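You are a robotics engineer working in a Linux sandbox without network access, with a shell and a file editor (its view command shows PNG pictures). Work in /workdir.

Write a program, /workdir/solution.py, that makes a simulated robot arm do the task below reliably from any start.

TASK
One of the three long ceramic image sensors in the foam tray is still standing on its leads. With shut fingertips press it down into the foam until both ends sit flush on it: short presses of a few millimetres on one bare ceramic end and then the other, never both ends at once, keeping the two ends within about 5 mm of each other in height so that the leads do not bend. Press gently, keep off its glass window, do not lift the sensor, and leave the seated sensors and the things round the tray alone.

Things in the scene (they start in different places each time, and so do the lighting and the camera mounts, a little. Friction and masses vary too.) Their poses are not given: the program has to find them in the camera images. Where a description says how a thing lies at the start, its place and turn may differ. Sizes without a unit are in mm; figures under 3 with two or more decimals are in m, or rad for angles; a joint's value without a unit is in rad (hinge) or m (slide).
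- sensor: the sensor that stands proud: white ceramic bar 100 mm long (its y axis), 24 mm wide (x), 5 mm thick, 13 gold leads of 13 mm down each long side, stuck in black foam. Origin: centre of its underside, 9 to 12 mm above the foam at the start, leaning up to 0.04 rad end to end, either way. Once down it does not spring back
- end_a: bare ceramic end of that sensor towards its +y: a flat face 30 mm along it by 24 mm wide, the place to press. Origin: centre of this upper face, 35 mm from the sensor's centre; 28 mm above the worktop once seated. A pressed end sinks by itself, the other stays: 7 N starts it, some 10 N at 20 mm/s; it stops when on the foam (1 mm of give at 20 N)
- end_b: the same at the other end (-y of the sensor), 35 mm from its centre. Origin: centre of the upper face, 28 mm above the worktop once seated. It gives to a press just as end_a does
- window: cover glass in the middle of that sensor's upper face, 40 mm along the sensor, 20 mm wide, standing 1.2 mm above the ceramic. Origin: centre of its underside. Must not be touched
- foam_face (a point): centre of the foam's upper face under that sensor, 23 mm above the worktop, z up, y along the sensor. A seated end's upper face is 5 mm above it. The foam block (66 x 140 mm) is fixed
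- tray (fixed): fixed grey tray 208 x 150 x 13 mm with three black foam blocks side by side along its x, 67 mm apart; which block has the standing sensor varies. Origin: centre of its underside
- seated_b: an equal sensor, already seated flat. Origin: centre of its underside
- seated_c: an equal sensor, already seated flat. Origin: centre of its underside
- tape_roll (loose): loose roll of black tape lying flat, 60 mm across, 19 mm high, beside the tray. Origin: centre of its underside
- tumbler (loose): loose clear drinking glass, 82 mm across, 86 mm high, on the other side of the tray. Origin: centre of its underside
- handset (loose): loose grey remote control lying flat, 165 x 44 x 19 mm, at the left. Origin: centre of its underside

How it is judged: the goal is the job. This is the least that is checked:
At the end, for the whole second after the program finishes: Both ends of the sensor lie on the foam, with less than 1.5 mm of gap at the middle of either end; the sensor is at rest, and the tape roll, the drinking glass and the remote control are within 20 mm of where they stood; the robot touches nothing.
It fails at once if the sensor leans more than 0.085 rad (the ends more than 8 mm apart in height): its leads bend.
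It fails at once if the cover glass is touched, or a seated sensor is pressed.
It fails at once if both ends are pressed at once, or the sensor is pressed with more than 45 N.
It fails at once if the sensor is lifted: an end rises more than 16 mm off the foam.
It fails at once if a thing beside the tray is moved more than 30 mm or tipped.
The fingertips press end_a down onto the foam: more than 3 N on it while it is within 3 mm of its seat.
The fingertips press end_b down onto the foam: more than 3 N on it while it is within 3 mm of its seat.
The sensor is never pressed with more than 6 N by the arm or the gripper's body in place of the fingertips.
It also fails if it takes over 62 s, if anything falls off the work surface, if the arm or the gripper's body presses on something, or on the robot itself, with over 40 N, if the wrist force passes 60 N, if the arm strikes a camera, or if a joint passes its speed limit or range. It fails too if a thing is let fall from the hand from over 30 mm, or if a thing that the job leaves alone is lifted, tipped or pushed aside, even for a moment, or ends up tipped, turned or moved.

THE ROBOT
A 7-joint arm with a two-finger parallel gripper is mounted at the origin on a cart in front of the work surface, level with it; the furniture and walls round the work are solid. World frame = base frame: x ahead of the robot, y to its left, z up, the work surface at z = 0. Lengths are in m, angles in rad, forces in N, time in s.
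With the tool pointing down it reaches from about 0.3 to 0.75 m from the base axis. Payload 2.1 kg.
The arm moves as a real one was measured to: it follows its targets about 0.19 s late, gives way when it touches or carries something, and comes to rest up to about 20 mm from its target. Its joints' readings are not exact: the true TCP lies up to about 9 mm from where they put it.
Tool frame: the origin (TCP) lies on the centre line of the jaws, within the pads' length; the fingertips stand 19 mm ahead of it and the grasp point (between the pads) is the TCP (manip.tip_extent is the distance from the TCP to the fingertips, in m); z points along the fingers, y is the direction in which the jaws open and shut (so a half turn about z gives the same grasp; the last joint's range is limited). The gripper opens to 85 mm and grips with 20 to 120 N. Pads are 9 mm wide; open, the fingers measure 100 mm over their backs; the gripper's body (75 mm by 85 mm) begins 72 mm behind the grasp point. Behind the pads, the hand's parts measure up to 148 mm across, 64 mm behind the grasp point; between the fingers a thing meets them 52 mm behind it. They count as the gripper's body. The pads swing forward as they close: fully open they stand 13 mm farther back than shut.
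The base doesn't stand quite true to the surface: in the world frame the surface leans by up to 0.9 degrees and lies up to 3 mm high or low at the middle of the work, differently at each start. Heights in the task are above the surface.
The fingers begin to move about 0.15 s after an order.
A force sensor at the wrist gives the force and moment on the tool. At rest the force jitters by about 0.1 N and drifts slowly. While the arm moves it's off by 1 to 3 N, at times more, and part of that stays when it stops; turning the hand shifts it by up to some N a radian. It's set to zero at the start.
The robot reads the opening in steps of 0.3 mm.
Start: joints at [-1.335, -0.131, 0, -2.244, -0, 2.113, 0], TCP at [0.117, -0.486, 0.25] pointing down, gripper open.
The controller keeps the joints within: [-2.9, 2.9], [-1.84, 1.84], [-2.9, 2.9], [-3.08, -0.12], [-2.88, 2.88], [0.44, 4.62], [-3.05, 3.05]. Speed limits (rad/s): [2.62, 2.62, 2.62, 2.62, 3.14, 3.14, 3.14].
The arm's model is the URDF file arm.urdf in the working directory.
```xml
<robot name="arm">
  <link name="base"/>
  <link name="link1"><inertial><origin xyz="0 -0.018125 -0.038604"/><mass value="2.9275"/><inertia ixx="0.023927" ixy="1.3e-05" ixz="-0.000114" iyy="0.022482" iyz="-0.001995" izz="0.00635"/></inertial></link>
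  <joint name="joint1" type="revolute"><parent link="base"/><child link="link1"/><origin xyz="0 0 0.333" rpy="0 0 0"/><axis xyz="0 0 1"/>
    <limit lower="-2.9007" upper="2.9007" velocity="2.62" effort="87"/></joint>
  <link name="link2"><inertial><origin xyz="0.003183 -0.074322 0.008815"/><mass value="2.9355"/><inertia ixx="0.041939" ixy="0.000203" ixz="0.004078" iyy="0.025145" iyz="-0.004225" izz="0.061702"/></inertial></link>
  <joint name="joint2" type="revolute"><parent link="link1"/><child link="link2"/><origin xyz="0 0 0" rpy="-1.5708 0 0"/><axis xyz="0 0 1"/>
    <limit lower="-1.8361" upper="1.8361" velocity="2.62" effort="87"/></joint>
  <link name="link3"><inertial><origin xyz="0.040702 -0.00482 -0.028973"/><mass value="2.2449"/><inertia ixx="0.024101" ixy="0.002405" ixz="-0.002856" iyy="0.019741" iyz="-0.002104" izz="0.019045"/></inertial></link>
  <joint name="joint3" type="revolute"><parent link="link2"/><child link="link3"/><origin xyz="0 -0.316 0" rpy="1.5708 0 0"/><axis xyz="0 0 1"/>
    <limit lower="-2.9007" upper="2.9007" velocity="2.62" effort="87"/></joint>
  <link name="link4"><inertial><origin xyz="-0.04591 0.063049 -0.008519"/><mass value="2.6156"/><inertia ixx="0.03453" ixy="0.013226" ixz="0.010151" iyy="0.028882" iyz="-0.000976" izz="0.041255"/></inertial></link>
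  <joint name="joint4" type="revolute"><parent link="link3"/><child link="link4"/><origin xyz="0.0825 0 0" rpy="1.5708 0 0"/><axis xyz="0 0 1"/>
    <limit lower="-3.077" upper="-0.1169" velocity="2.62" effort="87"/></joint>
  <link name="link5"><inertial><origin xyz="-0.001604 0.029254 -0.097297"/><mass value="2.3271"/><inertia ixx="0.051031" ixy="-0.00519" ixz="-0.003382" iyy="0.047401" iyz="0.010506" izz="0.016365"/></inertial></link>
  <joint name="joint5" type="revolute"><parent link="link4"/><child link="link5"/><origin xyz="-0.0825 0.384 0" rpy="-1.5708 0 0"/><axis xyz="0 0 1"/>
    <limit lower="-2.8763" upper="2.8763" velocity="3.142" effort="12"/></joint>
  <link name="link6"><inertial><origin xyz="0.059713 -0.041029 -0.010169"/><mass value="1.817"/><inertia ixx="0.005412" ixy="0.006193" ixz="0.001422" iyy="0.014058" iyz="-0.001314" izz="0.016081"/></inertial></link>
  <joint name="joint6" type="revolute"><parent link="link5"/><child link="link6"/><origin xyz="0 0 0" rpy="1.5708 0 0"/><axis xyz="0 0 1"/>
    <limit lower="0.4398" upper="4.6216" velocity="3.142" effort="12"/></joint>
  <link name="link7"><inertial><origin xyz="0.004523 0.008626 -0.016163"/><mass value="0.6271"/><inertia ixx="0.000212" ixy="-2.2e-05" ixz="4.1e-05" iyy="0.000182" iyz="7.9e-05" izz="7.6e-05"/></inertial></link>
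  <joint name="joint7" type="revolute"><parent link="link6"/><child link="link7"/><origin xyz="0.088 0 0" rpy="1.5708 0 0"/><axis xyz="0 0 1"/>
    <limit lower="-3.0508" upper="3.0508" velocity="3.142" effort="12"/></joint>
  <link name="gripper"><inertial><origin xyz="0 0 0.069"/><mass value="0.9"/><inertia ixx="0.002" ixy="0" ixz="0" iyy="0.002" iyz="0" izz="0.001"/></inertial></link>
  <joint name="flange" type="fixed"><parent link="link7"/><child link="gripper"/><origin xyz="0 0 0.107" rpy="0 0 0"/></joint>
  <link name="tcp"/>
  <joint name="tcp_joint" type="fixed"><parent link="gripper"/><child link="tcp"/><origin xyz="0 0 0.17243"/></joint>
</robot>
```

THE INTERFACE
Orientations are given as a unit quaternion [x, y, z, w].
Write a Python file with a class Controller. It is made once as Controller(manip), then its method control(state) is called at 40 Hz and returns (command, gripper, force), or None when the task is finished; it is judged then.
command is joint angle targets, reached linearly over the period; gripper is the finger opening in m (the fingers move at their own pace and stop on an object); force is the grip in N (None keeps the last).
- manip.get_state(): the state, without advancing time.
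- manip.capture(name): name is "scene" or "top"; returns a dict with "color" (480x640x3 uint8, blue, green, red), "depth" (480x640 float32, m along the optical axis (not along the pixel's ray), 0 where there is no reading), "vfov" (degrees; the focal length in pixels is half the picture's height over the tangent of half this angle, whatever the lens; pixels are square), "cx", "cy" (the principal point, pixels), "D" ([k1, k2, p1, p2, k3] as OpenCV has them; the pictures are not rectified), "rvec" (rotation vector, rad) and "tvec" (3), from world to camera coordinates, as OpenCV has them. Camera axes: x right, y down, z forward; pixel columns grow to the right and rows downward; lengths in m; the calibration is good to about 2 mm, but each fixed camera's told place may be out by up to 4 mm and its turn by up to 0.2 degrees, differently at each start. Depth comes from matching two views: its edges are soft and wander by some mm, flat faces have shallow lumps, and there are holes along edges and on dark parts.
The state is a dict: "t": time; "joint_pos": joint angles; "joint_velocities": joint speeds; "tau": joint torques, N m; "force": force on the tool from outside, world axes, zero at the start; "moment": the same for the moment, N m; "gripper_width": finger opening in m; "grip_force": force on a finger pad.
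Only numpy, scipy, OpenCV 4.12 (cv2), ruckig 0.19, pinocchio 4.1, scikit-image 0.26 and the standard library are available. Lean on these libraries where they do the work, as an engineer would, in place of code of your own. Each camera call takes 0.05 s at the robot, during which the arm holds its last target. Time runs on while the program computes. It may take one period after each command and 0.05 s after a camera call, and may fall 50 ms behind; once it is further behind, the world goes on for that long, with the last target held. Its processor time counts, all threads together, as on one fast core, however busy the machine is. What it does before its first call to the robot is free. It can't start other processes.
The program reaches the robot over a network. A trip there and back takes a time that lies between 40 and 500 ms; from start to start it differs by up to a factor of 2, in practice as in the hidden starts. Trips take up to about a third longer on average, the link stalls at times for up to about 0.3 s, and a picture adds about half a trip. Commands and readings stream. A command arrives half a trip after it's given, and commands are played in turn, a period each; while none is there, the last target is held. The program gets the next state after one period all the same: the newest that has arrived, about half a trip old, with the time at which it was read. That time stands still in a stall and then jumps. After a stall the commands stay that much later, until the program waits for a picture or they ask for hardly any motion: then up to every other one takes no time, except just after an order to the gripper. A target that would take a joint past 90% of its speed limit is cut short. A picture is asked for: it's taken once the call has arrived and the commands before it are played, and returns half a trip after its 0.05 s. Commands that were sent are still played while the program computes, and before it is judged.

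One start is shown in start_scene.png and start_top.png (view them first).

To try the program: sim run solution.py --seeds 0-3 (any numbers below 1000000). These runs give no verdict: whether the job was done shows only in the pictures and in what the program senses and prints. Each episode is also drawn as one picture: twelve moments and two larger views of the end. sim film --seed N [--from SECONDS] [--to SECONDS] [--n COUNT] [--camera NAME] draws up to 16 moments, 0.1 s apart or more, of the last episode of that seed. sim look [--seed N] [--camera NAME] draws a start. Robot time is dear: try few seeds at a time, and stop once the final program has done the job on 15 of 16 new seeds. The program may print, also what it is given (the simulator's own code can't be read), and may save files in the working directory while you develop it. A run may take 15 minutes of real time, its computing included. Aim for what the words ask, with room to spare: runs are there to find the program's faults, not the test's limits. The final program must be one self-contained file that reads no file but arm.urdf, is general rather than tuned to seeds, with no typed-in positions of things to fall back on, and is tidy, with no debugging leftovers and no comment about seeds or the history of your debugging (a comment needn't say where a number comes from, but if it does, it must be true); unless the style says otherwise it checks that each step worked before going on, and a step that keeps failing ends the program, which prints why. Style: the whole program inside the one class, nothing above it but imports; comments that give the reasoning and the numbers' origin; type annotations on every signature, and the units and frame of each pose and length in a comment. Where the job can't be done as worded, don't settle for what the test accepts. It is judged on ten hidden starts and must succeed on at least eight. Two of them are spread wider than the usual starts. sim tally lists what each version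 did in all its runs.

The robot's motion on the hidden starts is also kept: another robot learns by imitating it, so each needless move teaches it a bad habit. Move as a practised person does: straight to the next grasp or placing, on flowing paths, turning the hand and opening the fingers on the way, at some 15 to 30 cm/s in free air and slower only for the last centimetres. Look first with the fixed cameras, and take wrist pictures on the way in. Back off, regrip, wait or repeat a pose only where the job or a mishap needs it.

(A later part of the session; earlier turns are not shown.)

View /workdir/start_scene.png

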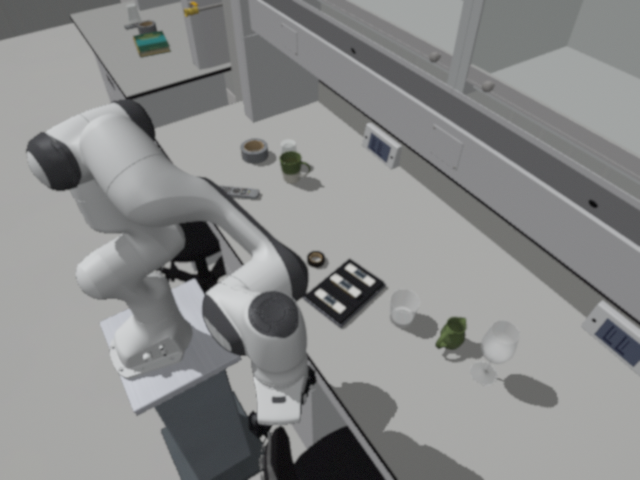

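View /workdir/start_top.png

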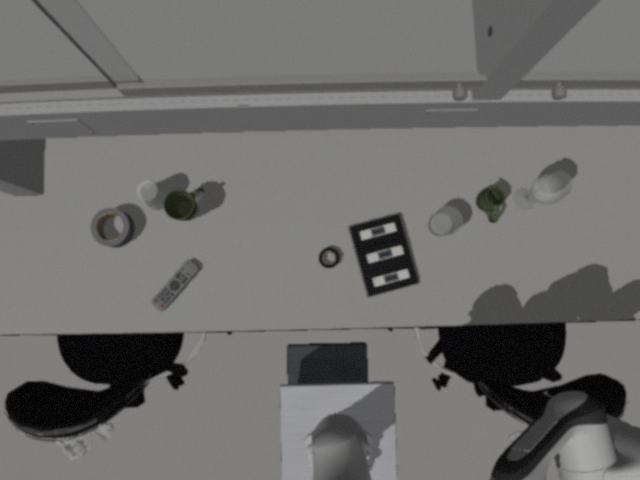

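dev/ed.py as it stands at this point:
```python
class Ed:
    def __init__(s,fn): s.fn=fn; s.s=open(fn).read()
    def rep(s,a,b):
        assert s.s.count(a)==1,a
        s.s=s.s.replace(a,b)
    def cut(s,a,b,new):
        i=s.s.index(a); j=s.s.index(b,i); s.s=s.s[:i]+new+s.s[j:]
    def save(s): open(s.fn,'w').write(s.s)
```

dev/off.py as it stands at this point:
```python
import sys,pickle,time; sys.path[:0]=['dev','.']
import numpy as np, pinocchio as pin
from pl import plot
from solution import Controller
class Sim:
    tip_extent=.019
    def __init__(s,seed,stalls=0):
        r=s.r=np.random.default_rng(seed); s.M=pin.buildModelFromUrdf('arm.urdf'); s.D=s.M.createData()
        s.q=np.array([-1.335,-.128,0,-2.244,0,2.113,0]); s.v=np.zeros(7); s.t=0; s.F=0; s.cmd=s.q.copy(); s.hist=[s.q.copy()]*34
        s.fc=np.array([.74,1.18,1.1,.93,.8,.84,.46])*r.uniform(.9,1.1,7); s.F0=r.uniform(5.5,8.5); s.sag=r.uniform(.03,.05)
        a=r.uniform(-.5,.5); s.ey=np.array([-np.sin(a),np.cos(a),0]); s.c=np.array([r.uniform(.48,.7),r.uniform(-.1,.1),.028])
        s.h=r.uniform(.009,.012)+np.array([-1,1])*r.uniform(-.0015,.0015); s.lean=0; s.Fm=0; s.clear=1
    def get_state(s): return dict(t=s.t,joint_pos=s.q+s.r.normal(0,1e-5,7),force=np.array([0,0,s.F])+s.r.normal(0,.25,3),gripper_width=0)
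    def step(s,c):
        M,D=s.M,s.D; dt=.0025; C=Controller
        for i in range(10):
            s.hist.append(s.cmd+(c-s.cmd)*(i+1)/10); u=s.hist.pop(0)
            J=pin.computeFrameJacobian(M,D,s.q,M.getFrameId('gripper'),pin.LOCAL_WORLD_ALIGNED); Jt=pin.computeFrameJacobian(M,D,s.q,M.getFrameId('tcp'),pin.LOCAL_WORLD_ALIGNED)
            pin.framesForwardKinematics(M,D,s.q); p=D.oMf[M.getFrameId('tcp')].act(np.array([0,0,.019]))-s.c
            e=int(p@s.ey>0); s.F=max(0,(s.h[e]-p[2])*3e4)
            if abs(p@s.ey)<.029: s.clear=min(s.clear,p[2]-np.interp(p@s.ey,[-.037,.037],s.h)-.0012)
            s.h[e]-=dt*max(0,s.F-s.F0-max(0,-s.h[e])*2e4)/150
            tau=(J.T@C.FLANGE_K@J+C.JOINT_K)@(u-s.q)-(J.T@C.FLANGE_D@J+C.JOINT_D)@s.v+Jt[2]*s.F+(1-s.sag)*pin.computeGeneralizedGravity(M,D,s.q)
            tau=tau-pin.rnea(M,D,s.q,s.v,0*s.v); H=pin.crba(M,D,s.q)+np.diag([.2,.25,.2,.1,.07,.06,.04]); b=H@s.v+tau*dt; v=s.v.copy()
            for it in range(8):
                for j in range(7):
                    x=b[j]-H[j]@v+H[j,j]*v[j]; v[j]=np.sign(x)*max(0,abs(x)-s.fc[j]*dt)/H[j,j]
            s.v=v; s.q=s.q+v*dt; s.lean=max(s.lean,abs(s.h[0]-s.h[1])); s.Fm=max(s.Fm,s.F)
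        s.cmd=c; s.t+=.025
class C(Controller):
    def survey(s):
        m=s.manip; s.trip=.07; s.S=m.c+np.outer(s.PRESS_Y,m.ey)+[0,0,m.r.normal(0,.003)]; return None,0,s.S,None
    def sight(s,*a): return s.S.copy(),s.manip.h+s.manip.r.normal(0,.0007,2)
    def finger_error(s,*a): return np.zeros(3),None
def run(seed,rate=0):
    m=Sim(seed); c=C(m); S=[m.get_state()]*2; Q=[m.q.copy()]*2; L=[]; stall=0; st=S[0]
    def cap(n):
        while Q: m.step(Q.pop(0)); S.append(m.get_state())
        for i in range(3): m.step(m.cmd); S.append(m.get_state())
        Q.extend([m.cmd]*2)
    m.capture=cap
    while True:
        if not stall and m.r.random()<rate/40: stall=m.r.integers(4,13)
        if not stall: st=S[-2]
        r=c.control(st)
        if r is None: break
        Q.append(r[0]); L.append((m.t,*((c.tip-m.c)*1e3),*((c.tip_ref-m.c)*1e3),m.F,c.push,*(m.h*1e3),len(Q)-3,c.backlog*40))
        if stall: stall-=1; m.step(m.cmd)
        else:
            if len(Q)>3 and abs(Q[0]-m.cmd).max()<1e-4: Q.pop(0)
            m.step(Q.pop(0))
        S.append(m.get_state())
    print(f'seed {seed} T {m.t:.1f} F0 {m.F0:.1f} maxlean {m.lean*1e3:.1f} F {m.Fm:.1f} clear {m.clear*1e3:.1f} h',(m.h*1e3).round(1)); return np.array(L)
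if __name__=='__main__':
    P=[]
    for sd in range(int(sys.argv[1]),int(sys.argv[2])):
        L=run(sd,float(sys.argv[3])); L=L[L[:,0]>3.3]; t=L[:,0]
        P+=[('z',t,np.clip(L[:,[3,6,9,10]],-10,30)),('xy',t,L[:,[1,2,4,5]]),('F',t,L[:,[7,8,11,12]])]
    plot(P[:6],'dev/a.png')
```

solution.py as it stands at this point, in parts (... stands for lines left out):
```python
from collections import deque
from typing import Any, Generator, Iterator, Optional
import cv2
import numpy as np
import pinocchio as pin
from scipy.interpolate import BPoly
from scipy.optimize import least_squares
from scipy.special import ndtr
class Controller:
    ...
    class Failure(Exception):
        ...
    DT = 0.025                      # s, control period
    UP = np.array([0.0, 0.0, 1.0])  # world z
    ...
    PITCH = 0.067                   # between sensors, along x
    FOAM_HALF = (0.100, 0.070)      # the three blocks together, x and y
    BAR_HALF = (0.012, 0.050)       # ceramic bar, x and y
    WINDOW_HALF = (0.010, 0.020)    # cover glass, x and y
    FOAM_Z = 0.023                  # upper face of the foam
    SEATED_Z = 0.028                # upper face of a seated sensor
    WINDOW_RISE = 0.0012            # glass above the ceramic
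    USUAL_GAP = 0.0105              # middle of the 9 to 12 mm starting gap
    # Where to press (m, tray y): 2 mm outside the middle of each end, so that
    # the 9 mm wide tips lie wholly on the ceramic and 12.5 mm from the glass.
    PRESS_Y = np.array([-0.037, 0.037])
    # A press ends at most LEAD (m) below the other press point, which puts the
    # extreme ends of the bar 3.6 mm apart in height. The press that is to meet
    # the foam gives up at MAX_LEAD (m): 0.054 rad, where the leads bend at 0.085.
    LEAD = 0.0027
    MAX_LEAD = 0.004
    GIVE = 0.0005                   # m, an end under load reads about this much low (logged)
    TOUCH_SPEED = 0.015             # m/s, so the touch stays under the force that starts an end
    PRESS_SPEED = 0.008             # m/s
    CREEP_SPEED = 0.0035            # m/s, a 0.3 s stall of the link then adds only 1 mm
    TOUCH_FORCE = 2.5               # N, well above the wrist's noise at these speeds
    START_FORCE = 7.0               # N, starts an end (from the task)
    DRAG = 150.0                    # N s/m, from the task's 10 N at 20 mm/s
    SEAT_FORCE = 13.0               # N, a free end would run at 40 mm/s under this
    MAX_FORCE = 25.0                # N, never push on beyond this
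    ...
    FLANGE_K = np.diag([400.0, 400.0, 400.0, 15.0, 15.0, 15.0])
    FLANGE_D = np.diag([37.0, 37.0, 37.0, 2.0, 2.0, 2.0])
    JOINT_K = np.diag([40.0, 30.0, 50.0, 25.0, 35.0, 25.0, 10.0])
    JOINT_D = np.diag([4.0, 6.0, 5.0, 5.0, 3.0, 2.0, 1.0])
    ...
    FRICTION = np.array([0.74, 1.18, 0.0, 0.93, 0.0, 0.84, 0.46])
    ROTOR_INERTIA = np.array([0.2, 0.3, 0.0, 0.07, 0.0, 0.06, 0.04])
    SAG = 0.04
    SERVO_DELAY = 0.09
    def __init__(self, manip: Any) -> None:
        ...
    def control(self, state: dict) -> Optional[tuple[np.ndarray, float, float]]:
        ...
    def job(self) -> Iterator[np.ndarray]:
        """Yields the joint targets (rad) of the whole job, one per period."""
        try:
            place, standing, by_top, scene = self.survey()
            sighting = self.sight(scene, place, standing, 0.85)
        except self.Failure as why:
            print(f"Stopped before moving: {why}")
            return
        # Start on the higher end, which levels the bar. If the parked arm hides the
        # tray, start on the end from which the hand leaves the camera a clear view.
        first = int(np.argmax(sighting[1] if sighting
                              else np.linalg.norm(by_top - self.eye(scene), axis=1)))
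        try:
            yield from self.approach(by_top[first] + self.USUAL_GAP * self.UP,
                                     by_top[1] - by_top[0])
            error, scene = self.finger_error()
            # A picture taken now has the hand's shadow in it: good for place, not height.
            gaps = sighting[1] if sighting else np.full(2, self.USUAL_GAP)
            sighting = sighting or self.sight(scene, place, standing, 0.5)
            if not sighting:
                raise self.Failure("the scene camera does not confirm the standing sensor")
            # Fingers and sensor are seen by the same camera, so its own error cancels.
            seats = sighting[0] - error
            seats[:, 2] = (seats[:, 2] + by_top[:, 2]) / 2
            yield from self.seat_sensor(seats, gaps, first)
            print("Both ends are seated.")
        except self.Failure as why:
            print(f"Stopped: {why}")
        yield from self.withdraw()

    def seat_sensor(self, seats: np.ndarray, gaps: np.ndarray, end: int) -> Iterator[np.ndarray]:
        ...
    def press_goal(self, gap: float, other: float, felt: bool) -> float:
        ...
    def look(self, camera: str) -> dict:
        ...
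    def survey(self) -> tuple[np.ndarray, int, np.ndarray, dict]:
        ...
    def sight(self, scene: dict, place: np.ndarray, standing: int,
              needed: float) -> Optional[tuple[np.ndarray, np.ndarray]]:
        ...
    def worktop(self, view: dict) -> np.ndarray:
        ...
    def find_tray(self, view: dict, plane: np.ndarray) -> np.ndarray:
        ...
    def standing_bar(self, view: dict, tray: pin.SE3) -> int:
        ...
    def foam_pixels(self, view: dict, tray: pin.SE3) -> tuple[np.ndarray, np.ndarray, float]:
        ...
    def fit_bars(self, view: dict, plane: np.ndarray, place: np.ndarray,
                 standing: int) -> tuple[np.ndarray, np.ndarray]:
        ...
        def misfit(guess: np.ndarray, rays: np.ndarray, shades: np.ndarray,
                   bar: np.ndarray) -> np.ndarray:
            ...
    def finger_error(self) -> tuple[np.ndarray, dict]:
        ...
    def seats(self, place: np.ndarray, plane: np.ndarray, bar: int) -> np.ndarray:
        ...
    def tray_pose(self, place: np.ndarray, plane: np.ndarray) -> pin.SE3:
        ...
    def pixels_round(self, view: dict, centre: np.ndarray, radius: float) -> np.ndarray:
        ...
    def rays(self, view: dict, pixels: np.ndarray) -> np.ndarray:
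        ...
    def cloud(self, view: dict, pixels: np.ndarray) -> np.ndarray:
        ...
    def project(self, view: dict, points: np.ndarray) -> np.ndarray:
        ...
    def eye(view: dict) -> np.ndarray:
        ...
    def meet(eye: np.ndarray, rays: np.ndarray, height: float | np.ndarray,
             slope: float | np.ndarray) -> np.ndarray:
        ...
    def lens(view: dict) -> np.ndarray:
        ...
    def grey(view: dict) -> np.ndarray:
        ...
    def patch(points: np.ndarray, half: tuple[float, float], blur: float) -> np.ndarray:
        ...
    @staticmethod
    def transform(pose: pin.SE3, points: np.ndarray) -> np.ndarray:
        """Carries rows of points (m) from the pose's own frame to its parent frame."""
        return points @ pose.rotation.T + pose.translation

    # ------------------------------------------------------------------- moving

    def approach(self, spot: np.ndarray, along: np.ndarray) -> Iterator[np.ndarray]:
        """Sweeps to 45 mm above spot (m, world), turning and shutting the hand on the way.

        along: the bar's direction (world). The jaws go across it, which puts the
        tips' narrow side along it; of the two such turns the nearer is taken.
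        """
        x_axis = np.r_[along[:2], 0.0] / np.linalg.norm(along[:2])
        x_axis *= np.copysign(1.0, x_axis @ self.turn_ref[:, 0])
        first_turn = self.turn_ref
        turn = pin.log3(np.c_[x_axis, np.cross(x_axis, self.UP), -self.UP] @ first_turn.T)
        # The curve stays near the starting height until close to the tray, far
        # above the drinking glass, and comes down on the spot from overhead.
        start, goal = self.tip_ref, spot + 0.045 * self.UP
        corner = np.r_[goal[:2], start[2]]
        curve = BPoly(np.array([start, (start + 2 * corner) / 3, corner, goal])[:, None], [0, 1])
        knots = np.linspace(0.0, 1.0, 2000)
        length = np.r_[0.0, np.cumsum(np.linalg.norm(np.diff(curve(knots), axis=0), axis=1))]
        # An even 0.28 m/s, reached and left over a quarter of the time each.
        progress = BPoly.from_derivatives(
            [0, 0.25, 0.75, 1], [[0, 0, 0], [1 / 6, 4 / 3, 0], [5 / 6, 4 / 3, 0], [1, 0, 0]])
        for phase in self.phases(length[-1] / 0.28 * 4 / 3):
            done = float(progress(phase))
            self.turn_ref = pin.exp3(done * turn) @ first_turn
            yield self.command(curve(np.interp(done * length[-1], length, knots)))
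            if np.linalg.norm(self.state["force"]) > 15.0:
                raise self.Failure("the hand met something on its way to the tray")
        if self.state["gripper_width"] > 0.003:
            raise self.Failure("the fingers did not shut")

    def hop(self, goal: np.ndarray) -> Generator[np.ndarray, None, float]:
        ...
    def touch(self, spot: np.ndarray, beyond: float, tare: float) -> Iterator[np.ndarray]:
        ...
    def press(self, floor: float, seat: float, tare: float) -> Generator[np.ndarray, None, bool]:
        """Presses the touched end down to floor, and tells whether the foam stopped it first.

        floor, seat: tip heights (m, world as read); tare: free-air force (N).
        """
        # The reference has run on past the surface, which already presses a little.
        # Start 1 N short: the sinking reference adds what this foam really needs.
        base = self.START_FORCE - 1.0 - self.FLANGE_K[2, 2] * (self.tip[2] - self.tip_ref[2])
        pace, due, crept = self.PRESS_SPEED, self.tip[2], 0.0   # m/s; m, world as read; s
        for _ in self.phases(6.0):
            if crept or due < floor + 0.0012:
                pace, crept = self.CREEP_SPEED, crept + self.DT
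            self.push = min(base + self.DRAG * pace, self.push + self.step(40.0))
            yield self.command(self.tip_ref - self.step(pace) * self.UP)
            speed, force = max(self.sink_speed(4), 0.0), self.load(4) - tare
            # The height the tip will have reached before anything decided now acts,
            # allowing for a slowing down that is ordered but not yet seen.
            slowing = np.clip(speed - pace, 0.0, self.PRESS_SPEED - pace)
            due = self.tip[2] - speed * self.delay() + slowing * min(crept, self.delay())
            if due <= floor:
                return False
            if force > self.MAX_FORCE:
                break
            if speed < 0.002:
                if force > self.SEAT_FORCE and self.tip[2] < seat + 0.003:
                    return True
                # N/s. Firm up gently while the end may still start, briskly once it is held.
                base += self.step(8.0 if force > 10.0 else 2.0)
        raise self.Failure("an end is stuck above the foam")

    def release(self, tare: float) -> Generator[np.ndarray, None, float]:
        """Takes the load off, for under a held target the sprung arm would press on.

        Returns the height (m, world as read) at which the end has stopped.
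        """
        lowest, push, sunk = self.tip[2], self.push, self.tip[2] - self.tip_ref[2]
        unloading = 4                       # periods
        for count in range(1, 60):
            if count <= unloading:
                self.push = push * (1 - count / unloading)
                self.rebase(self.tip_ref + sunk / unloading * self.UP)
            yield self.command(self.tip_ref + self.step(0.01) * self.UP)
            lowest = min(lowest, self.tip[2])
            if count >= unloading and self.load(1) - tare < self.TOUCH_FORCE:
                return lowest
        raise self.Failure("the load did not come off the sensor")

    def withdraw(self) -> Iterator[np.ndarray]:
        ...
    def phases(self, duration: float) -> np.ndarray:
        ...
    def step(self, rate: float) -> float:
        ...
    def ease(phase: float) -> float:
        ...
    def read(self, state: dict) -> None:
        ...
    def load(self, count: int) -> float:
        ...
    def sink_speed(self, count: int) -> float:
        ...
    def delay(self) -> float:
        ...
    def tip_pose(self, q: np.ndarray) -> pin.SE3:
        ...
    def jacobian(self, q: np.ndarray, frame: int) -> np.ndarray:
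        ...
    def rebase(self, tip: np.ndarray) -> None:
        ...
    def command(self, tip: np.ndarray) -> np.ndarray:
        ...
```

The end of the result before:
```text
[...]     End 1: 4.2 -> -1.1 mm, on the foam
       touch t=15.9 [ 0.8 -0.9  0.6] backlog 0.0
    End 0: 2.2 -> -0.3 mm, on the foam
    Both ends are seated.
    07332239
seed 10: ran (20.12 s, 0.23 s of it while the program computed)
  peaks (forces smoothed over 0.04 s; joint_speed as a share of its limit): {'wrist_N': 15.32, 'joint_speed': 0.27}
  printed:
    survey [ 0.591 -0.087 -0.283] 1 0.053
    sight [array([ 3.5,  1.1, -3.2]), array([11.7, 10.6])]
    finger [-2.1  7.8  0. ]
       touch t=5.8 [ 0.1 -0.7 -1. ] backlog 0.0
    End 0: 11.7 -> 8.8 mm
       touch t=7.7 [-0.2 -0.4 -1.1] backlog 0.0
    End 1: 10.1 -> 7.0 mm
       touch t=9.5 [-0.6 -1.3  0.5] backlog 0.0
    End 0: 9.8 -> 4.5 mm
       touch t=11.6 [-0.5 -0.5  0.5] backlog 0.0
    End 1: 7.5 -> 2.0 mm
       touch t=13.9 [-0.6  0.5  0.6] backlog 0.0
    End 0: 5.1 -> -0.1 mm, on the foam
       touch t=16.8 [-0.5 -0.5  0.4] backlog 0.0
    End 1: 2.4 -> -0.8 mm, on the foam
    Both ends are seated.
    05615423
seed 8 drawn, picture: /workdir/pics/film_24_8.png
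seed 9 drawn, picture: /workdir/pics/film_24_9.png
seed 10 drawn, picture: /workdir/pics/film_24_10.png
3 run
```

```bash
cd /workdir; PYTHONPATH=dev python3 - <<'E'
from ed import *
e=Ed('solution.py')
e.rep('''        pace, due, crept = self.PRESS_SPEED, self.tip[2], 0.0   # m/s; m, world as read; s
''','''        # The last 1.2 mm are crept, and a very short press is crept all the way.
        pace, crept = self.PRESS_SPEED, 0.0         # m/s; s since slowing down
        due = self.tip[2] - pace * self.delay()     # m, world as read
''')
e.rep("MAX_LEAD = 0.004\n","MAX_LEAD = 0.0044\n"); e.rep("0.054 rad","0.06 rad")
e.cut("    def approach(","        # The curve stays",'''    def hand_turn(self, yaw: float, sight_line: np.ndarray) -> np.ndarray:
        """Tool to world rotation for a tray's yaw (rad) and the scene camera's line of sight (world).

        The jaws go across the bar, which puts the tips' narrow side along it, but stay
        0.6 rad off the line of sight, along which the knuckles would hide the fingers.
        """
        bearing = np.arctan2(sight_line[1], sight_line[0])
        off = (yaw - bearing + np.pi / 2) % np.pi - np.pi / 2
        jaws = bearing + np.copysign(max(abs(off), 0.6), off)
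        x_axis = np.array([np.sin(jaws), -np.cos(jaws), 0.0])
        x_axis *= np.copysign(1.0, x_axis @ self.turn_ref[:, 0])    # the nearer half turn
        return np.c_[x_axis, np.cross(x_axis, self.UP), -self.UP]

    def approach(self, spot: np.ndarray, last_turn: np.ndarray) -> Iterator[np.ndarray]:
        """Sweeps to 45 mm above spot (m, world), turning to last_turn (tool to world) on the way."""
        first_turn = self.turn_ref
        turn = pin.log3(last_turn @ first_turn.T)
''')
e.rep('''                                     by_top[1] - by_top[0])''','''                                     self.hand_turn(place[2], by_top[first] - self.eye(scene)))''')
e.rep('''        start, goal = self.tip_ref, spot + 0.045 * self.UP
''','''        start, goal = self.tip_ref, spot + 0.045 * self.UP      # m, world
''')
e.rep('''        lowest, push, sunk = self.tip[2], self.push, self.tip[2] - self.tip_ref[2]
''','''        lowest, push = self.tip[2], self.push
        sunk = self.tip[2] - self.tip_ref[2]    # m, the reference's depth under the tip
''')
e.rep("unloading = 4                       # periods","unloading = 4                           # periods")
e.rep("seats = sighting[0] - error\n","seats = sighting[0] - error                 # m, world as read\n")
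e.save()
e=Ed('dev/off.py')
e.rep("return None,0,s.S,None","return np.array([0,0,np.arctan2(-m.ey[0],m.ey[1])]),0,s.S,None\n    def eye(s,v): return np.array([-.04,-.84,1.13])")
e.rep("a=r.uniform(-.5,.5)","a=r.uniform(-.8,.8)"); e.rep("r.uniform(.48,.7),r.uniform(-.1,.1)","r.uniform(.36,.72),r.uniform(-.28,.3)")
e.save()
E
export OMP_NUM_THREADS=1; (python3 dev/off.py 10 22 .1 > dev/o2.txt &  python3 dev/off.py 26 38 .1 > dev/o3.txt & python3 dev/off.py 0 10 0 > dev/o1.txt; wait); for f in 1 2 3; do awk '/^End/{n++} /^Stop/{print} /^seed/{print $0, n; n=0}' dev/o$f.txt; done; cat solution.py
```

View /workdir/pics/film_24_9.png

```text
seed 0 T 20.8 F0 7.7 maxlean 2.8 F 15.5 clear 7.7 h [-0.4 -0.4] 6
seed 1 T 20.3 F0 6.7 maxlean 3.5 F 15.1 clear 7.7 h [-0.4 -0.4] 6
seed 2 T 17.9 F0 5.7 maxlean 2.5 F 15.5 clear 9.1 h [-0.5 -0.5] 6
seed 3 T 17.6 F0 6.0 maxlean 3.6 F 15.6 clear 7.7 h [-0.5 -0.4] 6
seed 4 T 19.7 F0 6.0 maxlean 2.8 F 15.6 clear 6.9 h [-0.5 -0.5] 7
seed 5 T 19.8 F0 5.6 maxlean 2.8 F 15.6 clear 9.3 h [-0.5 -0.5] 7
seed 6 T 17.9 F0 6.5 maxlean 2.9 F 15.8 clear 7.7 h [-0.5 -0.4] 6
seed 7 T 18.4 F0 8.0 maxlean 2.2 F 15.7 clear 6.9 h [-0.4 -0.4] 6
seed 8 T 17.0 F0 6.6 maxlean 2.8 F 15.4 clear 9.1 h [-0.4 -0.4] 5
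seed 9 T 18.2 F0 8.3 maxlean 2.4 F 15.4 clear 9.8 h [-0.3 -0.4] 5
seed 10 T 22.4 F0 8.0 maxlean 2.5 F 15.6 clear 7.3 h [-0.4 -0.4] 6
seed 11 T 17.9 F0 5.9 maxlean 2.7 F 15.4 clear 6.7 h [-0.4 -0.5] 6
seed 12 T 15.7 F0 5.8 maxlean 2.8 F 15.7 clear 7.7 h [-0.5 -0.5] 5
seed 13 T 18.5 F0 5.5 maxlean 2.7 F 17.1 clear 8.6 h [-0.5 -0.6] 5
seed 14 T 20.0 F0 7.6 maxlean 2.4 F 15.5 clear 8.6 h [-0.4 -0.4] 6
seed 15 T 21.8 F0 6.5 maxlean 2.6 F 16.5 clear 8.6 h [-0.4 -0.5] 6
seed 16 T 17.5 F0 8.1 maxlean 3.8 F 15.5 clear 9.5 h [-0.4 -0.4] 4
seed 17 T 19.0 F0 7.3 maxlean 3.0 F 15.7 clear 7.9 h [-0.4 -0.4] 6
seed 18 T 20.8 F0 7.2 maxlean 2.8 F 15.9 clear 8.1 h [-0.4 -0.4] 6
seed 19 T 20.6 F0 7.1 maxlean 3.5 F 15.5 clear 8.3 h [-0.4 -0.4] 5
seed 20 T 17.8 F0 8.5 maxlean 2.6 F 15.2 clear 7.7 h [-0.3 -0.3] 5
seed 21 T 19.7 F0 5.8 maxlean 2.2 F 15.7 clear 7.2 h [-0.5 -0.5] 7
seed 26 T 20.5 F0 6.0 maxlean 2.3 F 15.4 clear 8.1 h [-0.5 -0.5] 8
seed 27 T 19.7 F0 6.1 maxlean 3.1 F 15.7 clear 8.8 h [-0.5 -0.5] 7
seed 28 T 23.1 F0 8.4 maxlean 2.6 F 19.8 clear 8.0 h [-0.4 -0.6] 6
seed 29 T 23.7 F0 6.6 maxlean 2.4 F 17.4 clear 10.2 h [-0.4 -0.5] 6
seed 30 T 19.6 F0 5.8 maxlean 2.6 F 15.7 clear 8.2 h [-0.5 -0.4] 7
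seed 31 T 19.1 F0 6.0 maxlean 2.4 F 15.4 clear 5.9 h [-0.4 -0.5] 6
seed 32 T 19.1 F0 7.5 maxlean 2.5 F 15.7 clear 7.1 h [-0.4 -0.4] 6
seed 33 T 17.7 F0 7.1 maxlean 3.0 F 15.7 clear 9.4 h [-0.4 -0.4] 5
seed 34 T 22.4 F0 8.2 maxlean 2.6 F 15.4 clear 7.6 h [-0.3 -0.4] 6
seed 35 T 22.5 F0 8.2 maxlean 2.9 F 15.6 clear 7.9 h [-0.4 -0.4] 7
seed 36 T 19.8 F0 8.1 maxlean 2.6 F 15.5 clear 8.9 h [-0.4 -0.3] 6
seed 37 T 19.7 F0 5.7 maxlean 3.7 F 15.4 clear 9.8 h [-0.5 -0.5] 6
from collections import deque
from typing import Any, Generator, Iterator, Optional

import cv2
import numpy as np
import pinocchio as pin
from scipy.interpolate import BPoly
from scipy.optimize import least_squares
from scipy.special import ndtr


class Controller:
    """Seats the standing sensor with short presses on its two ends in turn.

    The fixed cameras find the tray, the standing sensor and its lean. A look at
    the fingers above the first end ties the joint readings to the pictures.
    From then on the height of each end is known by touch.

    Units are m, rad, s and N. Frames:
      world   the base frame; "as read" is where the joint readings put a point
      tray    origin on the worktop under the tray's centre, y along the
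              sensors, z normal to the worktop
      tool    origin at the TCP, z along the fingers; "tip" is the fingertips
    """

    class Failure(Exception):
        """A step did not work and the job cannot safely go on."""

    DT = 0.025                      # s, control period
    UP = np.array([0.0, 0.0, 1.0])  # world z

    # Sizes from the task (m, tray frame).
    PITCH = 0.067                   # between sensors, along x
    FOAM_HALF = (0.100, 0.070)      # the three blocks together, x and y
    BAR_HALF = (0.012, 0.050)       # ceramic bar, x and y
    WINDOW_HALF = (0.010, 0.020)    # cover glass, x and y
    FOAM_Z = 0.023                  # upper face of the foam
    SEATED_Z = 0.028                # upper face of a seated sensor
    WINDOW_RISE = 0.0012            # glass above the ceramic
    USUAL_GAP = 0.0105              # middle of the 9 to 12 mm starting gap

    # Where to press (m, tray y): 2 mm outside the middle of each end, so that
    # the 9 mm wide tips lie wholly on the ceramic and 12.5 mm from the glass.
    PRESS_Y = np.array([-0.037, 0.037])
    # A press ends at most LEAD (m) below the other press point, which puts the
    # extreme ends of the bar 3.6 mm apart in height. The press that is to meet
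    # the foam gives up at MAX_LEAD (m): 0.06 rad, where the leads bend at 0.085.
    LEAD = 0.0027
    MAX_LEAD = 0.0044
    GIVE = 0.0005                   # m, an end under load reads about this much low (logged)
    TOUCH_SPEED = 0.015             # m/s, so the touch stays under the force that starts an end
    PRESS_SPEED = 0.008             # m/s
    CREEP_SPEED = 0.0035            # m/s, a 0.3 s stall of the link then adds only 1 mm
    TOUCH_FORCE = 2.5               # N, well above the wrist's noise at these speeds
    START_FORCE = 7.0               # N, starts an end (from the task)
    DRAG = 150.0                    # N s/m, from the task's 10 N at 20 mm/s
    SEAT_FORCE = 13.0               # N, a free end would run at 40 mm/s under this
    MAX_FORCE = 25.0                # N, never push on beyond this

    # The arm's servo, fitted to logged torques and rounded: a spring and damper
    # at the flange (N/m and N m/rad, N s/m and N m s/rad) and one at each joint.
    FLANGE_K = np.diag([400.0, 400.0, 400.0, 15.0, 15.0, 15.0])
    FLANGE_D = np.diag([37.0, 37.0, 37.0, 2.0, 2.0, 2.0])
    JOINT_K = np.diag([40.0, 30.0, 50.0, 25.0, 35.0, 25.0, 10.0])
    JOINT_D = np.diag([4.0, 6.0, 5.0, 5.0, 3.0, 2.0, 1.0])
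    # From the same logs: dry friction (N m) and rotor inertia (kg m^2) of the joints
    # that move, the share of gravity the servo leaves uncarried, and its dead time (s).
    FRICTION = np.array([0.74, 1.18, 0.0, 0.93, 0.0, 0.84, 0.46])
    ROTOR_INERTIA = np.array([0.2, 0.3, 0.0, 0.07, 0.0, 0.06, 0.04])
    SAG = 0.04
    SERVO_DELAY = 0.09

    def __init__(self, manip: Any) -> None:
        cv2.setNumThreads(1)
        self.manip = manip
        self.model = pin.buildModelFromUrdf("arm.urdf")
        self.flange_frame = self.model.getFrameId("gripper")
        tcp = self.model.frames[self.model.getFrameId("tcp")]
        placement = tcp.placement * pin.SE3(np.eye(3), manip.tip_extent * self.UP)
        self.tip_frame = self.model.addFrame(
            pin.Frame("tip", tcp.parentJoint, placement, pin.FrameType.OP_FRAME))
        self.data = self.model.createData()

        self.state = manip.get_state()
        self.readings = deque(maxlen=5)     # (time s, tip z m as read, upward force N)
        self.tip = self.tip_pose(self.state["joint_pos"]).translation  # m, world as read

        # The reference: the motion the arm should really make.
        self.q_ref = np.array(self.state["joint_pos"])      # rad
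        self.speed_ref = np.zeros(7)                        # rad/s
        self.tip_ref = self.tip.copy()                      # m, world as read
        self.turn_ref = self.tip_pose(self.q_ref).rotation  # tool to world
        self.sliding = np.zeros(7)          # -1..1, the way each joint is to slide
        self.push = 0.0                     # N, downward force asked of the tip

        self.trip = 0.0                     # s, network round trip
        self.stale = 0.0                    # s for which the readings have stood still
        self.backlog = 0.0                  # s by which stalls have delayed the commands
        self.steps = self.job()

    def control(self, state: dict) -> Optional[tuple[np.ndarray, float, float]]:
        """Returns joint targets (rad), the finger opening (m) and the grip (N)."""
        self.read(state)
        try:
            return next(self.steps), 0.0, 40.0
        except StopIteration:
            return None

    # ------------------------------------------------------------------ the job

    def job(self) -> Iterator[np.ndarray]:
        """Yields the joint targets (rad) of the whole job, one per period."""
        try:
            place, standing, by_top, scene = self.survey()
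            sighting = self.sight(scene, place, standing, 0.85)
        except self.Failure as why:
            print(f"Stopped before moving: {why}")
            return
        # Start on the higher end, which levels the bar. If the parked arm hides the
        # tray, start on the end from which the hand leaves the camera a clear view.
        first = int(np.argmax(sighting[1] if sighting
                              else np.linalg.norm(by_top - self.eye(scene), axis=1)))
        try:
            yield from self.approach(by_top[first] + self.USUAL_GAP * self.UP,
                                     self.hand_turn(place[2], by_top[first] - self.eye(scene)))
            error, scene = self.finger_error()
            # A picture taken now has the hand's shadow in it: good for place, not height.
            gaps = sighting[1] if sighting else np.full(2, self.USUAL_GAP)
            sighting = sighting or self.sight(scene, place, standing, 0.5)
            if not sighting:
                raise self.Failure("the scene camera does not confirm the standing sensor")
            # Fingers and sensor are seen by the same camera, so its own error cancels.
            seats = sighting[0] - error                 # m, world as read
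            seats[:, 2] = (seats[:, 2] + by_top[:, 2]) / 2
            yield from self.seat_sensor(seats, gaps, first)
            print("Both ends are seated.")
        except self.Failure as why:
            print(f"Stopped: {why}")
        yield from self.withdraw()

    def seat_sensor(self, seats: np.ndarray, gaps: np.ndarray, end: int) -> Iterator[np.ndarray]:
        """Presses the ends in turn, from `end` on, until the foam has stopped both.

        seats: the press points once seated (2 x 3, m, world as read).
        gaps: their heights above that (m), as the cameras saw them.
        """
        seated = [False, False]
        # About six presses are needed; twelve leave room for some cut short by stalls.
        for count in range(12):
            # The first height is only as good as the joint readings and cameras, the
            # second as the lean that was seen. Later ones have been felt before.
            doubt = (0.014, 0.0045, 0.002)[min(count, 2)]   # m
            spot = seats[end] + gaps[end] * self.UP         # m, world as read
            tare = yield from self.hop(spot + doubt * self.UP)
            yield from self.touch(spot, min(doubt + 0.003, 0.012), tare)
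            if count < 2:
                # The cameras tell the mean gap well, so the seats lie that far below
                # the mean of the first two touches.
                shift = (self.tip[2] - spot[2]) / (count + 1)
                seats[:, 2] += shift
                gaps[1 - end] -= shift * count
            before = self.tip[2] - seats[end, 2]

            goal = self.press_goal(before, gaps[1 - end], count > 0)
            seated[end] = yield from self.press(seats[end, 2] + goal, seats[end, 2], tare)
            gaps[end] = (yield from self.release(tare)) - seats[end, 2]
            print(f"End {end}: {before * 1e3:.1f} -> {gaps[end] * 1e3:.1f} mm"
                  + (", on the foam" if seated[end] else ""))
            if all(seated):
                if abs(gaps[0] - gaps[1]) > 0.002:
                    raise self.Failure("both ends have stopped, but not level")
                return
            if not seated[1 - end]:
                end = 1 - end
        raise self.Failure("the sensor is not seated after twelve presses")

    def press_goal(self, gap: float, other: float, felt: bool) -> float:
        """The gap (m) to press an end down to, from its own and the other end's (m)."""
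        if not felt:
            # The other end's height is still uncertain, so go only a little past level.
            return other - 0.0013
        # Share out what is left in equal steps, so that the last one ends on the foam.
        left = other + self.GIVE
        steps = np.ceil((left - 0.0003) / self.LEAD)    # no extra step for a near miss
        if steps > 1:
            return max(other - min(left / steps, self.LEAD), gap - 2 * self.LEAD)
        return other - self.MAX_LEAD

    # ------------------------------------------------------------------- seeing

    def look(self, camera: str) -> dict:
        """Takes a picture, which also waits until all commands have been played."""
        self.backlog = 0.0
        return self.manip.capture(camera)

    def survey(self) -> tuple[np.ndarray, int, np.ndarray, dict]:
        """Looks with both cameras and finds the standing sensor from the top.

        Returns the tray's place (x, y in m, world; yaw in rad), which of its bars
        stands, that bar's seated press points (m, world) and the scene picture.
        """
        for _ in range(3):
            start = self.manip.get_state()["t"]
            top, scene = self.look("top"), self.look("scene")
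            # A picture takes 0.05 s and a trip and a half.
            self.trip = max(0.04, ((self.manip.get_state()["t"] - start) / 2 - 0.05) / 1.5)
            try:
                plane = self.worktop(top)
                place = self.find_tray(top, plane)
                standing = self.standing_bar(top, self.tray_pose(place, plane))
            except self.Failure as why:
                reason = str(why)
                continue
            place, _ = self.fit_bars(top, plane, place, standing)
            return place, standing, self.seats(place, plane, standing), scene
        raise self.Failure(reason)

    def sight(self, scene: dict, place: np.ndarray, standing: int,
              needed: float) -> Optional[tuple[np.ndarray, np.ndarray]]:
        """Measures the standing sensor in a scene picture, near a place found from the top.

        Depth is too lumpy for this, but the slanting view shows each end's height
        as a shift against the seated bars. Returns the seated press points
        (2 x 3, m, world) and the gaps under them (m), or None if less than the
        needed share of the tray is in view or the fit is not plausible.
        """
        plane = self.worktop(scene)
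        if self.foam_pixels(scene, self.tray_pose(place, plane))[2] < needed:
            return None
        seen, gaps = self.fit_bars(scene, plane, place, standing)
        if np.linalg.norm((seen - place)[:2]) > 0.025 or abs(seen[2] - place[2]) > 0.06:
            return None
        return self.seats(seen, plane, standing), gaps

    def worktop(self, view: dict) -> np.ndarray:
        """Returns (a, b, c) of the worktop z = a x + b y + c (m, world)."""
        points = self.cloud(view, np.mgrid[0:640:5, 0:480:5].reshape(2, -1).T)
        x, y, z = points.T
        points = points[(x > 0.3) & (x < 0.9) & (np.abs(y) < 0.5) & (np.abs(z) < 0.03)]
        if len(points) < 200:
            raise self.Failure("the worktop is not in view")
        terms = np.c_[points[:, :2], np.ones(len(points))]
        flat = np.ones(len(points), bool)
        for band in (0.015, 0.010, 0.008, 0.008):   # m, closing in on the depth noise
< truncated lines 279-405 >
...e, plane), points)

    def tray_pose(self, place: np.ndarray, plane: np.ndarray) -> pin.SE3:
        """Tray to world, for a place (x, y in m, world; yaw in rad) on the worktop."""
        tilt = pin.exp3(np.array([plane[1], -plane[0], 0.0]))
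        origin = np.r_[place[:2], plane[:2] @ place[:2] + plane[2]]
        return pin.SE3(tilt @ pin.exp3(place[2] * self.UP), origin)

    def pixels_round(self, view: dict, centre: np.ndarray, radius: float) -> np.ndarray:
        """Pixels (column, row) of the square that covers a ball (m, world)."""
        depth = (cv2.Rodrigues(view["rvec"])[0] @ centre + view["tvec"])[2]
        half = radius * self.lens(view)[0, 0] / depth
        middle = self.project(view, centre)[0]
        low, high = np.clip([middle - half, middle + half], 0, [639, 479]).astype(int)
        return np.mgrid[low[0]:high[0] + 1, low[1]:high[1] + 1].reshape(2, -1).T

    def rays(self, view: dict, pixels: np.ndarray) -> np.ndarray:
        """The pixels' rays (world axes, m per m of depth)."""
        ideal = cv2.undistortPoints(np.ascontiguousarray(pixels, float)[:, None],
                                    self.lens(view), view["D"])[:, 0]
        return np.c_[ideal, np.ones(len(ideal))] @ cv2.Rodrigues(view["rvec"])[0]

    def cloud(self, view: dict, pixels: np.ndarray) -> np.ndarray:
        """Points (m, world) of those pixels that have a depth."""
        depth = view["depth"][pixels[:, 1], pixels[:, 0]]
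        return (self.eye(view) + self.rays(view, pixels) * depth[:, None])[depth > 0]

    def project(self, view: dict, points: np.ndarray) -> np.ndarray:
        """Pixels (column, row) of points (m, world)."""
        return cv2.projectPoints(points.reshape(-1, 3), view["rvec"], view["tvec"],
                                 self.lens(view), view["D"])[0][:, 0]

    @staticmethod
    def eye(view: dict) -> np.ndarray:
        """The camera's place (m, world)."""
        return -cv2.Rodrigues(view["rvec"])[0].T @ view["tvec"]

    @staticmethod
    def meet(eye: np.ndarray, rays: np.ndarray, height: float | np.ndarray,
             slope: float | np.ndarray) -> np.ndarray:
        """x, y at which rays from eye meet z = height + slope * y (all m, tray frame)."""
        reach = (height + slope * eye[1] - eye[2]) / (rays[:, 2] - slope * rays[:, 1])
        return eye[:2] + reach[:, None] * rays[:, :2]

    @staticmethod
    def lens(view: dict) -> np.ndarray:
        """The camera matrix (pixels)."""
        focal = view["depth"].shape[0] / 2 / np.tan(np.radians(view["vfov"]) / 2)
        return np.array([[focal, 0.0, view["cx"]], [0.0, focal, view["cy"]], [0.0, 0.0, 1.0]])

    @staticmethod
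    def grey(view: dict) -> np.ndarray:
        """The blue channel, in which the gold leads are nearly as dark as the foam."""
        return view["color"][:, :, 0].astype(np.float32)

    @staticmethod
    def patch(points: np.ndarray, half: tuple[float, float], blur: float) -> np.ndarray:
        """How much (0..1) a blurred rectangle covers points given from its centre (all m)."""
        return ndtr((np.array(half) - np.abs(points)) / blur).prod(axis=-1)

    @staticmethod
    def transform(pose: pin.SE3, points: np.ndarray) -> np.ndarray:
        """Carries rows of points (m) from the pose's own frame to its parent frame."""
        return points @ pose.rotation.T + pose.translation

    # ------------------------------------------------------------------- moving

    def hand_turn(self, yaw: float, sight_line: np.ndarray) -> np.ndarray:
        """Tool to world rotation for a tray's yaw (rad) and the scene camera's line of sight (world).

        The jaws go across the bar, which puts the tips' narrow side along it, but stay
        0.6 rad off the line of sight, along which the knuckles would hide the fingers.
        """
        bearing = np.arctan2(sight_line[1], sight_line[0])
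        off = (yaw - bearing + np.pi / 2) % np.pi - np.pi / 2
        jaws = bearing + np.copysign(max(abs(off), 0.6), off)
        x_axis = np.array([np.sin(jaws), -np.cos(jaws), 0.0])
        x_axis *= np.copysign(1.0, x_axis @ self.turn_ref[:, 0])    # the nearer half turn
        return np.c_[x_axis, np.cross(x_axis, self.UP), -self.UP]

    def approach(self, spot: np.ndarray, last_turn: np.ndarray) -> Iterator[np.ndarray]:
        """Sweeps to 45 mm above spot (m, world), turning to last_turn (tool to world) on the way."""
        first_turn = self.turn_ref
        turn = pin.log3(last_turn @ first_turn.T)
        # The curve stays near the starting height until close to the tray, far
        # above the drinking glass, and comes down on the spot from overhead.
        start, goal = self.tip_ref, spot + 0.045 * self.UP      # m, world
        corner = np.r_[goal[:2], start[2]]
        curve = BPoly(np.array([start, (start + 2 * corner) / 3, corner, goal])[:, None], [0, 1])
        knots = np.linspace(0.0, 1.0, 2000)
        length = np.r_[0.0, np.cumsum(np.linalg.norm(np.diff(curve(knots), axis=0), axis=1))]
        # An even 0.28 m/s, reached and left over a quarter of the time each.
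        progress = BPoly.from_derivatives(
            [0, 0.25, 0.75, 1], [[0, 0, 0], [1 / 6, 4 / 3, 0], [5 / 6, 4 / 3, 0], [1, 0, 0]])
        for phase in self.phases(length[-1] / 0.28 * 4 / 3):
            done = float(progress(phase))
            self.turn_ref = pin.exp3(done * turn) @ first_turn
            yield self.command(curve(np.interp(done * length[-1], length, knots)))
            if np.linalg.norm(self.state["force"]) > 15.0:
                raise self.Failure("the hand met something on its way to the tray")
        if self.state["gripper_width"] > 0.003:
            raise self.Failure("the fingers did not shut")

    def hop(self, goal: np.ndarray) -> Generator[np.ndarray, None, float]:
        """Carries the tip to goal (m, world as read), arriving at the touching speed.

        From one end to the other it arches 10 mm higher, over the glass.
        Returns the tare: the upward force (N) that the wrist reads in free air.
        """
        start = self.tip_ref
        crossing = np.linalg.norm((goal - start)[:2]) > 2 * self.WINDOW_HALF[1]
        arch, duration = (0.010, 0.85) if crossing else (0.0, 0.6)      # m, s
        level = BPoly.from_derivatives(
            [0, 1], [[start[2], 0, 0], [goal[2], -self.TOUCH_SPEED * duration, 0]])
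        forces = []
        for phase in self.phases(duration):
            tip = start + (goal - start) * self.ease((phase - 0.05) / 0.9)
            tip[2] = level(phase) + arch * np.sin(np.pi * phase) ** 2
            yield self.command(tip)
            forces.append(self.load(1))
        return float(np.median(forces))

    def touch(self, spot: np.ndarray, beyond: float, tare: float) -> Iterator[np.ndarray]:
        """Sinks until the tip rests on spot (m, world as read), at most `beyond` (m) past it."""
        # A moving arm misreads the force, so a small one counts only once the tip has stopped.
        while self.load(2) - tare < (self.TOUCH_FORCE if self.sink_speed(3) < 0.005
                                     else self.START_FORCE):
            if self.tip[2] < spot[2] - beyond or self.tip_ref[2] < spot[2] - beyond - 0.015:
                raise self.Failure("the fingertips did not find the end of the sensor")
            yield self.command(self.tip_ref - self.step(self.TOUCH_SPEED) * self.UP)
        if np.linalg.norm((self.tip - spot)[:2]) > 0.007:
            raise self.Failure("the fingertips landed away from the place to press")
        if self.backlog > 2.5 * self.DT:    # late commands would end the press late
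            self.look("scene")

    def press(self, floor: float, seat: float, tare: float) -> Generator[np.ndarray, None, bool]:
        """Presses the touched end down to floor, and tells whether the foam stopped it first.

        floor, seat: tip heights (m, world as read); tare: free-air force (N).
        """
        # The reference has run on past the surface, which already presses a little.
        # Start 1 N short: the sinking reference adds what this foam really needs.
        base = self.START_FORCE - 1.0 - self.FLANGE_K[2, 2] * (self.tip[2] - self.tip_ref[2])
        # The last 1.2 mm are crept, and a very short press is crept all the way.
        pace, crept = self.PRESS_SPEED, 0.0         # m/s; s since slowing down
        due = self.tip[2] - pace * self.delay()     # m, world as read
        for _ in self.phases(6.0):
            if crept or due < floor + 0.0012:
                pace, crept = self.CREEP_SPEED, crept + self.DT
            self.push = min(base + self.DRAG * pace, self.push + self.step(40.0))
            yield self.command(self.tip_ref - self.step(pace) * self.UP)
            speed, force = max(self.sink_speed(4), 0.0), self.load(4) - tare
            # The height the tip will have reached before anything decided now acts,
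            # allowing for a slowing down that is ordered but not yet seen.
            slowing = np.clip(speed - pace, 0.0, self.PRESS_SPEED - pace)
            due = self.tip[2] - speed * self.delay() + slowing * min(crept, self.delay())
            if due <= floor:
                return False
            if force > self.MAX_FORCE:
                break
            if speed < 0.002:
                if force > self.SEAT_FORCE and self.tip[2] < seat + 0.003:
                    return True
                # N/s. Firm up gently while the end may still start, briskly once it is held.
                base += self.step(8.0 if force > 10.0 else 2.0)
        raise self.Failure("an end is stuck above the foam")

    def release(self, tare: float) -> Generator[np.ndarray, None, float]:
        """Takes the load off, for under a held target the sprung arm would press on.

        Returns the height (m, world as read) at which the end has stopped.
        """
        lowest, push = self.tip[2], self.push
        sunk = self.tip[2] - self.tip_ref[2]    # m, the reference's depth under the tip
        unloading = 4                           # periods
        for count in range(1, 60):
            if count <= unloading:
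                self.push = push * (1 - count / unloading)
                self.rebase(self.tip_ref + sunk / unloading * self.UP)
            yield self.command(self.tip_ref + self.step(0.01) * self.UP)
            lowest = min(lowest, self.tip[2])
            if count >= unloading and self.load(1) - tare < self.TOUCH_FORCE:
                return lowest
        raise self.Failure("the load did not come off the sensor")

    def withdraw(self) -> Iterator[np.ndarray]:
        """Lifts the tip 50 mm, clear of everything."""
        self.push = 0.0
        start = self.tip_ref
        for phase in self.phases(0.6):
            yield self.command(start + 0.05 * self.ease(phase) * self.UP)

    def phases(self, duration: float) -> np.ndarray:
        """The share of a duration (s) that has passed after each of its periods."""
        return np.linspace(0.0, 1.0, round(duration / self.DT) + 1)[1:]

    def step(self, rate: float) -> float:
        """One period's worth of a rate (per s); none while the link has stalled."""
        return rate * self.DT if self.stale < 1.5 * self.DT else 0.0

    @staticmethod
    def ease(phase: float) -> float:
        """Minimum-jerk progress from 0 to 1."""
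        phase = min(max(phase, 0.0), 1.0)
        return phase ** 3 * (10 - 15 * phase + 6 * phase ** 2)

    # ------------------------------------------------------- sensing and servoing

    def read(self, state: dict) -> None:
        """Takes in a state and keeps count of the link's stalls."""
        self.stale = self.stale + self.DT if state["t"] <= self.state["t"] else 0.0
        self.backlog = max(self.backlog, self.stale)
        self.state = state
        if not self.stale:
            self.tip = self.tip_pose(state["joint_pos"]).translation
            self.readings.append((state["t"], self.tip[2], state["force"][2]))

    def load(self, count: int) -> float:
        """The mean upward force (N) on the tool over the last `count` readings."""
        return float(np.mean([force for _, _, force in self.readings][-count:]))

    def sink_speed(self, count: int) -> float:
        """The tip's downward speed (m/s) over the last `count` readings."""
        (then, high, _), (now, low, _) = self.readings[-count], self.readings[-1]
        return (high - low) / (now - then)

    def delay(self) -> float:
        """Time (s) from the newest reading until a command given now takes effect."""
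        return self.SERVO_DELAY + self.trip + self.backlog

    def tip_pose(self, q: np.ndarray) -> pin.SE3:
        """Tip to world (m) for joint angles (rad); its axes are the tool's."""
        pin.framesForwardKinematics(self.model, self.data, np.asarray(q))
        return self.data.oMf[self.tip_frame].copy()

    def jacobian(self, q: np.ndarray, frame: int) -> np.ndarray:
        """A frame's Jacobian in world axes at joint angles (rad)."""
        return pin.computeFrameJacobian(self.model, self.data, q, frame, pin.LOCAL_WORLD_ALIGNED)

    def rebase(self, tip: np.ndarray) -> None:
        """Puts the reference at a nearby tip place (m, world as read) by inverse kinematics.

        With the tool upright joints 3 and 5 can stay at zero, so they are left out.
        """
        q, moved = self.q_ref.copy(), [0, 1, 3, 5, 6]
        for _ in range(3):
            pose = self.tip_pose(q)
            error = np.r_[tip - pose.translation, pin.log3(self.turn_ref @ pose.rotation.T)]
            q[moved] += np.linalg.lstsq(self.jacobian(q, self.tip_frame)[:, moved], error,
                                        rcond=None)[0]
        self.q_ref, self.tip_ref = q, tip

    def command(self, tip: np.ndarray) -> np.ndarray:
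        """Joint targets (rad) that take the tip to a place (m, world as read) in one period.

        The servo is a soft spring, so the target is set ahead of the reference by
        the stretch that supplies damping, inertia, friction, sag and the push.
        """
        last_q, last_speed = self.q_ref, self.speed_ref
        self.rebase(tip)
        q = self.q_ref
        self.speed_ref = speed = (q - last_q) / self.DT
        acceleration = (speed - last_speed) / self.DT
        self.sliding += 0.6 * (np.tanh(speed / 0.004) - self.sliding)

        flange = self.jacobian(q, self.flange_frame)
        at_tip = self.jacobian(q, self.tip_frame)
        stiffness = flange.T @ self.FLANGE_K @ flange + self.JOINT_K
        damping = flange.T @ self.FLANGE_D @ flange + self.JOINT_D
        carried = (1 - self.SAG) * pin.computeGeneralizedGravity(self.model, self.data, q)
        torque = (pin.rnea(self.model, self.data, q, speed, acceleration) - carried
                  + self.ROTOR_INERTIA * acceleration + damping @ speed
                  + self.FRICTION * self.sliding - self.push * at_tip[2])
        return q + np.linalg.solve(stiffness, torque)
```

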